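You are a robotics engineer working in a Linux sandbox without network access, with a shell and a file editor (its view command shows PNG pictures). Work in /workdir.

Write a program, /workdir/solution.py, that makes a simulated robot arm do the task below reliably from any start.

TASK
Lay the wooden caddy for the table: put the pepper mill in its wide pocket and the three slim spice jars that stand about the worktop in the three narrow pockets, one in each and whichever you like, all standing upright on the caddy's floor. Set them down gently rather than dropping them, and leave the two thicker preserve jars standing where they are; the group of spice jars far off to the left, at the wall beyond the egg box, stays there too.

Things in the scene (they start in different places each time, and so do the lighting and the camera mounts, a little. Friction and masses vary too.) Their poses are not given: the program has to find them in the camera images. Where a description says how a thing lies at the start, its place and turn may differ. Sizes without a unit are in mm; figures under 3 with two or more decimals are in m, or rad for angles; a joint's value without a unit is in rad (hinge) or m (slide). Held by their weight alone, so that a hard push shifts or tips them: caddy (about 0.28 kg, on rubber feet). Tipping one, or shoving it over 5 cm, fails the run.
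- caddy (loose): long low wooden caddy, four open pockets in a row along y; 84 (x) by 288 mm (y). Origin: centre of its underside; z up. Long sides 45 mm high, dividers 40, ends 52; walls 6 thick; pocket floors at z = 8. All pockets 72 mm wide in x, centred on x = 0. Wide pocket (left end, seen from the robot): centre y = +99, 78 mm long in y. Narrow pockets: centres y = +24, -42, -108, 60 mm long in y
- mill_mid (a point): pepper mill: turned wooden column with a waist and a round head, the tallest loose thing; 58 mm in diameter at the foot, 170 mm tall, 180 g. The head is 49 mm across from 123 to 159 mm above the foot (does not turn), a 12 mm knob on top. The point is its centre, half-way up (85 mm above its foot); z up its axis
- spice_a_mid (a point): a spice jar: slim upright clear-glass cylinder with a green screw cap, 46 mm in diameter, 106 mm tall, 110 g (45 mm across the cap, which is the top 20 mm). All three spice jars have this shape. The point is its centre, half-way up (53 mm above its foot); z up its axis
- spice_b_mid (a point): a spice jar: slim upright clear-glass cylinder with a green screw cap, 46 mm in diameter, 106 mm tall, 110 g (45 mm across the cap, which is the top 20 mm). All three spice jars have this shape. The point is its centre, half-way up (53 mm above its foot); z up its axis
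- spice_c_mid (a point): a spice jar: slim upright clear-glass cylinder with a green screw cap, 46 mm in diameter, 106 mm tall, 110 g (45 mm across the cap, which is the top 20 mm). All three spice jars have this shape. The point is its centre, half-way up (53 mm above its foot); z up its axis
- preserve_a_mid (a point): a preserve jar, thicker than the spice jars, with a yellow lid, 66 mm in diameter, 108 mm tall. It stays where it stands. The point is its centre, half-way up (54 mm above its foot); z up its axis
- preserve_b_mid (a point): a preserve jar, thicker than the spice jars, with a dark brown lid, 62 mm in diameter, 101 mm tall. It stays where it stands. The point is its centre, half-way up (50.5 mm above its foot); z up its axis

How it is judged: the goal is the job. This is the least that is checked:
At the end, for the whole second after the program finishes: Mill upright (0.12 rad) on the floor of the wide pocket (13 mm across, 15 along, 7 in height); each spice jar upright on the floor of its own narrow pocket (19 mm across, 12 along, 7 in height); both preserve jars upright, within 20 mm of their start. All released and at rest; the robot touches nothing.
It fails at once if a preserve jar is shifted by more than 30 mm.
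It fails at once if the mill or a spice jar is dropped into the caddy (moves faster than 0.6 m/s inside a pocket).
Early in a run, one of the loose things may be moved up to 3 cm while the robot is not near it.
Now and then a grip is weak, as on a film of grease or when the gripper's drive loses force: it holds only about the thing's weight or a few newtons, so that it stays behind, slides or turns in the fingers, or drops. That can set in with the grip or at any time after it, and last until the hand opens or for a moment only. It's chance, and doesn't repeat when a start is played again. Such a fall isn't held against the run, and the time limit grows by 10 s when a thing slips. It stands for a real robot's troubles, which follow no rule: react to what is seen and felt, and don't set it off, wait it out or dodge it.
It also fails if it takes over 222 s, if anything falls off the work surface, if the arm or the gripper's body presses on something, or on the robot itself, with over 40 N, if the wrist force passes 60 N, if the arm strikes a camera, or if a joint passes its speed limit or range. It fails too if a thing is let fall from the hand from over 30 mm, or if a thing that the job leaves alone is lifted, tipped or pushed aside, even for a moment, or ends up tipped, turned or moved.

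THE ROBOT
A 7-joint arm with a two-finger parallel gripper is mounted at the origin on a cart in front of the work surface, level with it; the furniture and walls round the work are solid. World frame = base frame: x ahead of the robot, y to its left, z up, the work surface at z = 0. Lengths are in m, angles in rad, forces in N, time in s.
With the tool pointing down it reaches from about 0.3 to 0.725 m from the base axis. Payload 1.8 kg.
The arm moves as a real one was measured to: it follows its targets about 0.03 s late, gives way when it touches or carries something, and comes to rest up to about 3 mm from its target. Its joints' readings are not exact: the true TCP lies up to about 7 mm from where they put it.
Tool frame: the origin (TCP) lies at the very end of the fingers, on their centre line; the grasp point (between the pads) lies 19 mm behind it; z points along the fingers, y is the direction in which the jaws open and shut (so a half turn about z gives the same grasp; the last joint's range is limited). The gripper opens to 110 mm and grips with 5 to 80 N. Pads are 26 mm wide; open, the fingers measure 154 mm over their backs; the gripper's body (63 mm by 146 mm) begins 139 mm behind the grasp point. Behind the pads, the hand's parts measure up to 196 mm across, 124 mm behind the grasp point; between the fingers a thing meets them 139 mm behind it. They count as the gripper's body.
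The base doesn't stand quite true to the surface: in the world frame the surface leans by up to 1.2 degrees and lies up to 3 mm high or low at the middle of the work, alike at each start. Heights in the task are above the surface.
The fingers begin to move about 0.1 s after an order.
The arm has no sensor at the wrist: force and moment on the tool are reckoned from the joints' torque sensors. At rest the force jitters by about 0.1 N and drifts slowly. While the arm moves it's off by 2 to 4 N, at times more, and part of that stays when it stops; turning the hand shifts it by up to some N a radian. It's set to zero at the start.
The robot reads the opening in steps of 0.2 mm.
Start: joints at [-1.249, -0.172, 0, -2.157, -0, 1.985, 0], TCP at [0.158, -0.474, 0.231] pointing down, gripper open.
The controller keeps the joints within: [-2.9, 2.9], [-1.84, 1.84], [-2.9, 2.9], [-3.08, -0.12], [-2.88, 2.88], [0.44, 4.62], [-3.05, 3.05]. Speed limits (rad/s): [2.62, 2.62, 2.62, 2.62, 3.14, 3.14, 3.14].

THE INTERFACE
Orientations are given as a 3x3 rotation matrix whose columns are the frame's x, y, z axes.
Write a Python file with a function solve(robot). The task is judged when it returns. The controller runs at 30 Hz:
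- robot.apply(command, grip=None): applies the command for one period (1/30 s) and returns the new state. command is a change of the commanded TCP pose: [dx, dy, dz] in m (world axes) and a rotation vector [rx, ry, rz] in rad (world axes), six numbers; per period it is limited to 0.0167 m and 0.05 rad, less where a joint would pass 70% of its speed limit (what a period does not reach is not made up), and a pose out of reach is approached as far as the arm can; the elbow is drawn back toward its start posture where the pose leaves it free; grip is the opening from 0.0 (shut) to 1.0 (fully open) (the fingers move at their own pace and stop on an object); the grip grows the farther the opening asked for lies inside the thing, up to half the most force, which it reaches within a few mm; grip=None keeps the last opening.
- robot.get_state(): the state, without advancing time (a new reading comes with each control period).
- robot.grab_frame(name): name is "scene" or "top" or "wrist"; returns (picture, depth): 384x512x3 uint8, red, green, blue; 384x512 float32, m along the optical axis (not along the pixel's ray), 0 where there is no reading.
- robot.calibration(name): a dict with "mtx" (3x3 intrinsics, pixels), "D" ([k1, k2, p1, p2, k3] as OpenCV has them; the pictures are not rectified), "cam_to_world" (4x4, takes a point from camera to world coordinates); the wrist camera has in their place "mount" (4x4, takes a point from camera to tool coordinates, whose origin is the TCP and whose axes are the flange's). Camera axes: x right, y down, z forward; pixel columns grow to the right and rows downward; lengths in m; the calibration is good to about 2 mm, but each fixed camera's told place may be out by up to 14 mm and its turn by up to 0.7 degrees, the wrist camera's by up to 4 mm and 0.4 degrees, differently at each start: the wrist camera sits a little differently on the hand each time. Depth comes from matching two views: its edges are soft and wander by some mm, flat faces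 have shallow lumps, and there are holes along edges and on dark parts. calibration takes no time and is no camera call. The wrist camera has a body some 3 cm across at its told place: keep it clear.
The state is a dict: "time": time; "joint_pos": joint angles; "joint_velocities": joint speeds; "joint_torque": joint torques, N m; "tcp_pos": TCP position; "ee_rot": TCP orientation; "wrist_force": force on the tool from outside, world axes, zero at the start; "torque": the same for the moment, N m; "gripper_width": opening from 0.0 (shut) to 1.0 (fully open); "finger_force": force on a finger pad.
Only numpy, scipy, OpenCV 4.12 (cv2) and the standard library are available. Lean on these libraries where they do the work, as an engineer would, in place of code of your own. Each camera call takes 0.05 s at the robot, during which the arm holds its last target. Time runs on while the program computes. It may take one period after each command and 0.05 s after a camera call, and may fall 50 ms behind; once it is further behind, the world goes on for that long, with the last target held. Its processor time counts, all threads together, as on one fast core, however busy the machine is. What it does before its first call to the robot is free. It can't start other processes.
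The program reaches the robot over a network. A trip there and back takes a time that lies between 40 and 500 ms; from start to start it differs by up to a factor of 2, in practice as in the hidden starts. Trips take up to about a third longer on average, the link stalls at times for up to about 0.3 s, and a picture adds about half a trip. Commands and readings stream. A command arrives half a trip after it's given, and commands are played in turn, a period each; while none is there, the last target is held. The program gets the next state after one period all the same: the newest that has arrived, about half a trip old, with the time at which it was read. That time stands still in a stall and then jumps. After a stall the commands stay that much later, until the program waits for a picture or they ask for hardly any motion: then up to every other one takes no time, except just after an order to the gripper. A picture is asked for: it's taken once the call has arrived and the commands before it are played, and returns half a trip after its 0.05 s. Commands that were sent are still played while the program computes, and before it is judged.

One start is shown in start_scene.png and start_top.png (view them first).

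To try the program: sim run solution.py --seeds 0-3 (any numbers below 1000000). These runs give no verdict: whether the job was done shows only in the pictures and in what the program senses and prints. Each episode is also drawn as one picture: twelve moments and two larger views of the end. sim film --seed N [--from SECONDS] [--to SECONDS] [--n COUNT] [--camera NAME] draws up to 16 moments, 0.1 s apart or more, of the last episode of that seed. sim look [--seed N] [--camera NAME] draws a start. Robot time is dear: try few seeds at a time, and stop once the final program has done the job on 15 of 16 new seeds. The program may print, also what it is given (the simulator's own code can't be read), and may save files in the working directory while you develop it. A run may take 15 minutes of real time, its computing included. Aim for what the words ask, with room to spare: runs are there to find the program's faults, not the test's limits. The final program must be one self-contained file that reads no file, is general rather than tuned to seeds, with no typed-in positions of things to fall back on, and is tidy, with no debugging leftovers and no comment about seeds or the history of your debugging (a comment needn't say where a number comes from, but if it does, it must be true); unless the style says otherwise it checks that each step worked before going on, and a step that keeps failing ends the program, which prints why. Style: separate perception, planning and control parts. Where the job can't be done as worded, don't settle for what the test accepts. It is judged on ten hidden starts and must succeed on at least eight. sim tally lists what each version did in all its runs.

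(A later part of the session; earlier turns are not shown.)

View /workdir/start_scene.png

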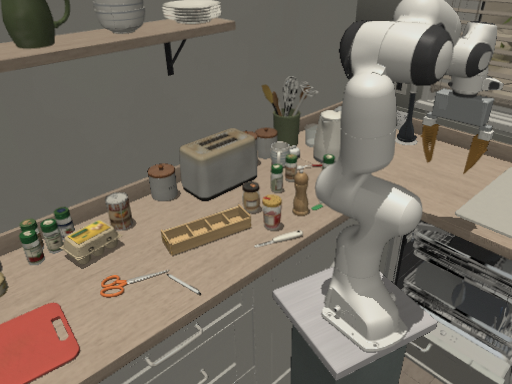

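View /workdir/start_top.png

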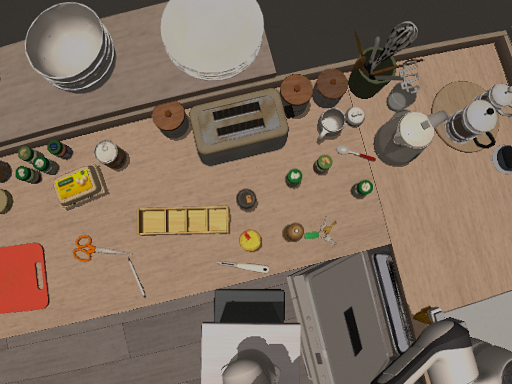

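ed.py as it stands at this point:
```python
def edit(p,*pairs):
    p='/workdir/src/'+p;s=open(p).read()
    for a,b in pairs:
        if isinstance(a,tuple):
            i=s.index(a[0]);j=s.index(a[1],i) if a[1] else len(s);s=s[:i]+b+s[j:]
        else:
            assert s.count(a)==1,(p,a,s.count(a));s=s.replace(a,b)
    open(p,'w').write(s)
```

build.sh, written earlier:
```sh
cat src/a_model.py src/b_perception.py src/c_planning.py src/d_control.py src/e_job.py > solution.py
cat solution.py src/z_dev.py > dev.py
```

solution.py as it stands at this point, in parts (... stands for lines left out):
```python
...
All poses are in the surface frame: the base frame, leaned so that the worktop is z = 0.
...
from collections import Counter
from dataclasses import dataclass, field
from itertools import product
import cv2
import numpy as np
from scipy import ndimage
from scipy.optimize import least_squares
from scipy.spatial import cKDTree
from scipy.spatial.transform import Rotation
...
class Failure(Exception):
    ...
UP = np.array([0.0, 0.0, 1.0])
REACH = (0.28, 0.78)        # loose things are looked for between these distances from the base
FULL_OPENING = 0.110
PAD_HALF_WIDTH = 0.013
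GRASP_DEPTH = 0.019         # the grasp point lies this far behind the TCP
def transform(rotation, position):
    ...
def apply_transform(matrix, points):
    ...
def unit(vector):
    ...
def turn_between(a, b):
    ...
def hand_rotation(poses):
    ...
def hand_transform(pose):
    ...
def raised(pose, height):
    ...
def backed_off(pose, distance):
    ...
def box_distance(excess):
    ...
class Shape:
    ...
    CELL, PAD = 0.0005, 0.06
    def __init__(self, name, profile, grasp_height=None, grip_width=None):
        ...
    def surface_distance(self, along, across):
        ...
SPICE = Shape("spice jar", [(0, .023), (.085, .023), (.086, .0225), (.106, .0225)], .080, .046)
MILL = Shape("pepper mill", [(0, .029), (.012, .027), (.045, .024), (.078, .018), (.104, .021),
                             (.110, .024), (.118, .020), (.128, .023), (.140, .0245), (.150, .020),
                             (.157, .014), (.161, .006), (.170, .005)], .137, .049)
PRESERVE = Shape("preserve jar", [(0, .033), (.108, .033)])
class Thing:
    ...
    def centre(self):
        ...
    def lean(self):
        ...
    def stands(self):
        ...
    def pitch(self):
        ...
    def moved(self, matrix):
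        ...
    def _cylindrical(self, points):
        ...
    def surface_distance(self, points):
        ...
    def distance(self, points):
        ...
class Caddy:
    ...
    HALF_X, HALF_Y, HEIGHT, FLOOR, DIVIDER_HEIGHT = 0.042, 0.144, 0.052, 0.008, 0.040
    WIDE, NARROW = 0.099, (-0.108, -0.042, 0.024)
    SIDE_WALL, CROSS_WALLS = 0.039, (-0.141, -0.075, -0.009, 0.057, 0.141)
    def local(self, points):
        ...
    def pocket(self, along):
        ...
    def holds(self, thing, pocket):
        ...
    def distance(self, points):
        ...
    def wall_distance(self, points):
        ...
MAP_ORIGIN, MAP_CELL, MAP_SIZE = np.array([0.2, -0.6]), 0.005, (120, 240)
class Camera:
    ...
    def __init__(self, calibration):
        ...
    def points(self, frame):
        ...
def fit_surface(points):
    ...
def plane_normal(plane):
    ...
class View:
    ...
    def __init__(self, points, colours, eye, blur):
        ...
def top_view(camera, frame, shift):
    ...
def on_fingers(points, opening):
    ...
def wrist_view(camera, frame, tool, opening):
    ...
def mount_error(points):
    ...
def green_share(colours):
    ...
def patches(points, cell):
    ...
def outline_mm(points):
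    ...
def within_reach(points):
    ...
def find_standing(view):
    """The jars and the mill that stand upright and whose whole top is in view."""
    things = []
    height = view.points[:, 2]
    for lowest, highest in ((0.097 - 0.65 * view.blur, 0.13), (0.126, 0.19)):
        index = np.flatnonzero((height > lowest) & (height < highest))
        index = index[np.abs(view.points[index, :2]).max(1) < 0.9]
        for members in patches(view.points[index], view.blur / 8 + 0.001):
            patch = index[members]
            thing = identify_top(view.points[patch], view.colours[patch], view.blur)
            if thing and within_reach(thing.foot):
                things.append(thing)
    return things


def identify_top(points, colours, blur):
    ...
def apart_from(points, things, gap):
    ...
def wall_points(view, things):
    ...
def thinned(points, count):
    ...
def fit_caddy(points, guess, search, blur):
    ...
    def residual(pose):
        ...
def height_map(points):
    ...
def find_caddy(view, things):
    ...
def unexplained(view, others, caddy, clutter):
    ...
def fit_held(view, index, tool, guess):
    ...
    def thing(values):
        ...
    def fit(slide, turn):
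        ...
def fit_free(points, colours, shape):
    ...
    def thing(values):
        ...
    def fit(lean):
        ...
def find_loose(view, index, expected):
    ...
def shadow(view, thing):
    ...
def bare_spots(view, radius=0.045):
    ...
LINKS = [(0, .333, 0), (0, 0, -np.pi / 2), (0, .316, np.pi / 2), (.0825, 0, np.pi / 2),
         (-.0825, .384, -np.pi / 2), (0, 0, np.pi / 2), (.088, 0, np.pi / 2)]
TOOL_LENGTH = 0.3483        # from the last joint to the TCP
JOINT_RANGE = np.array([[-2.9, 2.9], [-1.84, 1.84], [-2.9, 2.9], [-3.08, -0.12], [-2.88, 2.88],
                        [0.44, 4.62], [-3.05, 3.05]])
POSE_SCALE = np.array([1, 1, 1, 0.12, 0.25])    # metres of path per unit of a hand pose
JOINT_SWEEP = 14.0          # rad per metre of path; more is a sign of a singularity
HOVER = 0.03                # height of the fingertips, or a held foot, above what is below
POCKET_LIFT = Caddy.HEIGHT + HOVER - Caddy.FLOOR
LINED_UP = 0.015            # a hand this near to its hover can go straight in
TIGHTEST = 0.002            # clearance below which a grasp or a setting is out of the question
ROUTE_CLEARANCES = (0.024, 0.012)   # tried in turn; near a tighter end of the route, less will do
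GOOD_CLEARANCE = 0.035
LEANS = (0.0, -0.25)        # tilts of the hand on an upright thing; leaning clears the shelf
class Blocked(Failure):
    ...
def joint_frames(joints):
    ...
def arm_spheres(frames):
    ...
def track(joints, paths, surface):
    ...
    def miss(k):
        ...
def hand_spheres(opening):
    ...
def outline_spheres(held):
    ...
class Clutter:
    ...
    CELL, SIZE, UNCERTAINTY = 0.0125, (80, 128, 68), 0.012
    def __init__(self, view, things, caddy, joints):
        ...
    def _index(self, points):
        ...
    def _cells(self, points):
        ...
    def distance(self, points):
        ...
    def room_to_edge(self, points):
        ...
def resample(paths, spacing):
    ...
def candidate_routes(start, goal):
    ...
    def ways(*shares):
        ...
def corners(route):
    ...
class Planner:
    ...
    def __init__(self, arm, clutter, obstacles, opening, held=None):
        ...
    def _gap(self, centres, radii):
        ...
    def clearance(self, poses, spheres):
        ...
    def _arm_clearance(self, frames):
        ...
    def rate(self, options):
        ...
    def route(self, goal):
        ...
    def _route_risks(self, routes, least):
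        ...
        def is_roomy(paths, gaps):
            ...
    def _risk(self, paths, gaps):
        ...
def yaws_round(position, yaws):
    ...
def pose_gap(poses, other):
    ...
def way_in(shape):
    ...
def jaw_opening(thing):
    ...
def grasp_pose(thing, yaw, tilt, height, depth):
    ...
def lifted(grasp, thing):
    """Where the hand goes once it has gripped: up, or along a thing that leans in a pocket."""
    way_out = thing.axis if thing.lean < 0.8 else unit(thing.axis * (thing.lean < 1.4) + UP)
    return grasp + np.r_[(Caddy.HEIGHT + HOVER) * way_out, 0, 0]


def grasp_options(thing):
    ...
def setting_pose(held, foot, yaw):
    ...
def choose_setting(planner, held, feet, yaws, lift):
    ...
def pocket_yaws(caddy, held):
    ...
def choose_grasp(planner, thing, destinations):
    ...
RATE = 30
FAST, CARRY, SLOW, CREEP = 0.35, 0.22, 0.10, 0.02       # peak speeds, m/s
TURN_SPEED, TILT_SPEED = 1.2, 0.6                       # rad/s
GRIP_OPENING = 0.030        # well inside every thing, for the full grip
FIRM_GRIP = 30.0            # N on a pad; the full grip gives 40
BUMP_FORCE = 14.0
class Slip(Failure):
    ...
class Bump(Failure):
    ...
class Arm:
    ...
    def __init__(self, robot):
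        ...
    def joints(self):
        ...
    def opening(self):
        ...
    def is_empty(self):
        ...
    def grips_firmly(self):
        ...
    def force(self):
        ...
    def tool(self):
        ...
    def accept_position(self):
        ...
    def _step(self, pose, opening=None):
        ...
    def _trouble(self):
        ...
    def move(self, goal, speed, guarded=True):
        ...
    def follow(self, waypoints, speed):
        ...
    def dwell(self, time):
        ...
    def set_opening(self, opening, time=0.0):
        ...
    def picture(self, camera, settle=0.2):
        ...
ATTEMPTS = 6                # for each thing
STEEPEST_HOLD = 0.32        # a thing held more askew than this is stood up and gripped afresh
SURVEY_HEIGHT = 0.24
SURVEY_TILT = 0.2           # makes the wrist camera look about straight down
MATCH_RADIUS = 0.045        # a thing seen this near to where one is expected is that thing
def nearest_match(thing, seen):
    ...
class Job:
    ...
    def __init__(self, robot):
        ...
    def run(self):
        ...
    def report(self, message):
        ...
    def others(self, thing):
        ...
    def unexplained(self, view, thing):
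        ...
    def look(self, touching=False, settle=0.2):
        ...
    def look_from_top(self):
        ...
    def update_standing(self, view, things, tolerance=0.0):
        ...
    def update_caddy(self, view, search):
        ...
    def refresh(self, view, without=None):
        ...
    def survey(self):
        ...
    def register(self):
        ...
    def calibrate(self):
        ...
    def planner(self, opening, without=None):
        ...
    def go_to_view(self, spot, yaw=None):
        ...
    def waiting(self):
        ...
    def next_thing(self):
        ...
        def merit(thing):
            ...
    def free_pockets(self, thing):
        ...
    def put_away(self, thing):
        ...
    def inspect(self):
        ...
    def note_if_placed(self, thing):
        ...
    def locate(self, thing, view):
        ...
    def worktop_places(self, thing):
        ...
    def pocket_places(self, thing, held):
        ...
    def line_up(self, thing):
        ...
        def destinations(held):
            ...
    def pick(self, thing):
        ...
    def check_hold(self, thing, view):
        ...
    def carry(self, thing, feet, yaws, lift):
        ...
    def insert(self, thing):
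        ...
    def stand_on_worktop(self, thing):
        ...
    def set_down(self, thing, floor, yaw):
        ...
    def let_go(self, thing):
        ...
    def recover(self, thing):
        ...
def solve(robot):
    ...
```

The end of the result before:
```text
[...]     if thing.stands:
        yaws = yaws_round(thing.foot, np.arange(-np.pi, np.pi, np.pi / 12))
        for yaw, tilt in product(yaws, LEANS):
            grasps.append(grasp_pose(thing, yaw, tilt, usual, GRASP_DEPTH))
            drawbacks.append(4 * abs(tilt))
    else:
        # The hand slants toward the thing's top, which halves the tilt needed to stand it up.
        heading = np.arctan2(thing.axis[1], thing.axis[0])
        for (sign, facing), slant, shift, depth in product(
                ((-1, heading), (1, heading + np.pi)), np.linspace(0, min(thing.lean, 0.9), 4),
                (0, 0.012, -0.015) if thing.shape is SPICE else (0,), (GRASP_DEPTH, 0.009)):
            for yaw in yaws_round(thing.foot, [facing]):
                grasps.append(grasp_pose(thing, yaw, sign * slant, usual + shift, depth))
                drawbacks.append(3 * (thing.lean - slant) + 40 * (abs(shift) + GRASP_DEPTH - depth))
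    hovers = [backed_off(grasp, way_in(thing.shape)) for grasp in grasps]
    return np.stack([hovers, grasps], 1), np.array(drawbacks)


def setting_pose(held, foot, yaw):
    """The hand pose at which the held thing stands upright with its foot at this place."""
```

```bash
cd /workdir; python3 - <<'E'
from ed import edit
edit('b_perception.py',
("""                things.append(thing)
    return things
""","""                things.append(thing)
    # The mill's shoulder, at the jars' height, is not a jar.
    mills = [thing for thing in things if thing.shape is MILL]
    return mills + [thing for thing in things if apart_from(thing.centre[None], mills, 0)[0]]
"""))
edit('c_planning.py',
("""    way_out = thing.axis if thing.lean < 0.8 else unit(thing.axis * (thing.lean < 1.4) + UP)
""","""    if thing.lean < 0.8:
        way_out = thing.axis
    elif thing.lean < 1.4:
        way_out = unit(thing.axis + UP)
    else:
        way_out = UP
"""))
E
sh build.sh; OMP_NUM_THREADS=1 python3 t6b.py tops/r00*.pkl tops/r99*.pkl; md5sum solution.py; sim run solution.py --seeds 100-103
```

```text
0067 [3, 1, 2] s  29/16/30 z 0|s  24/16/20 z 0|s  30/16/20 z 0|p  68/23/23 z 0
9952 [3, 1, 2] sL 29/16/30 z 0|s  27/16/20 z 0|s  60/16/20 z 0|p  26/23/22 z 0
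9969 [3, 1, 2] s  29/16/26 z 0|s  24/16/20 z 0|s  60/16/20 z 0|p  35/23/23 z 0
9deda59ce6efa2677ae19e4ab999c9f8  solution.py
seed 100: ran (97.19 s, 3.17 s of it while the program computed)
  peaks (forces smoothed over 0.04 s; joint_speed as a share of its limit): {'wrist_N': 6.4, 'joint_speed': 0.39}
  printed:
      26.9 s  spice jar placed, -0.4 mm across and +1.1 mm along from the pocket's centre
      47.1 s  spice jar placed, -0.8 mm across and +1.6 mm along from the pocket's centre
      68.6 s  spice jar placed, -0.4 mm across and +1.6 mm along from the pocket's centre
      91.5 s  pepper mill placed, -0.2 mm across and +1.4 mm along from the pocket's centre
      95.6 s  the caddy is laid
seed 101: ran (89.82 s, 2.69 s of it while the program computed)
  peaks (forces smoothed over 0.04 s; joint_speed as a share of its limit): {'wrist_N': 4.98, 'joint_speed': 0.39}
  printed:
      27.7 s  spice jar placed, +0.5 mm across and -0.3 mm along from the pocket's centre
      46.1 s  spice jar placed, +0.8 mm across and -0.3 mm along from the pocket's centre
      66.4 s  spice jar placed, +0.3 mm across and -0.2 mm along from the pocket's centre
      84.1 s  pepper mill placed, +0.3 mm across and -2.0 mm along from the pocket's centre
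      88.3 s  the caddy is laid
seed 102: ran (88.87 s, 2.94 s of it while the program computed)
  peaks (forces smoothed over 0.04 s; joint_speed as a share of its limit): {'wrist_N': 5.41, 'joint_speed': 0.31}
  printed:
      24.9 s  spice jar placed, -0.0 mm across and +1.0 mm along from the pocket's centre
      43.3 s  spice jar placed, +0.7 mm across and +2.7 mm along from the pocket's centre
      61.5 s  spice jar placed, +0.6 mm across and +2.0 mm along from the pocket's centre
      83.5 s  pepper mill placed, +2.9 mm across and +3.6 mm along from the pocket's centre
      87.4 s  the caddy is laid
seed 103: ran (90.75 s, 3.57 s of it while the program computed)
  peaks (forces smoothed over 0.04 s; joint_speed as a share of its limit): {'wrist_N': 5.72, 'joint_speed': 0.38}
  printed:
      28.1 s  spice jar placed, +1.1 mm across and -0.3 mm along from the pocket's centre
      45.5 s  spice jar placed, +0.2 mm across and -0.7 mm along from the pocket's centre
      64.0 s  spice jar has moved 4 mm in the hand
      66.4 s  spice jar placed, +0.2 mm across and -0.2 mm along from the pocket's centre
      82.5 s  pepper mill has moved 2 mm in the hand
      85.2 s  pepper mill placed, -0.2 mm across and +0.1 mm along from the pocket's centre
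      89.2 s  the caddy is laid
seed 100 drawn, picture: /workdir/pics/film_54_100.png
seed 101 drawn, picture: /workdir/pics/film_54_101.png
seed 102 drawn, picture: /workdir/pics/film_54_102.png
seed 103 drawn, picture: /workdir/pics/film_54_103.png
4 run
```

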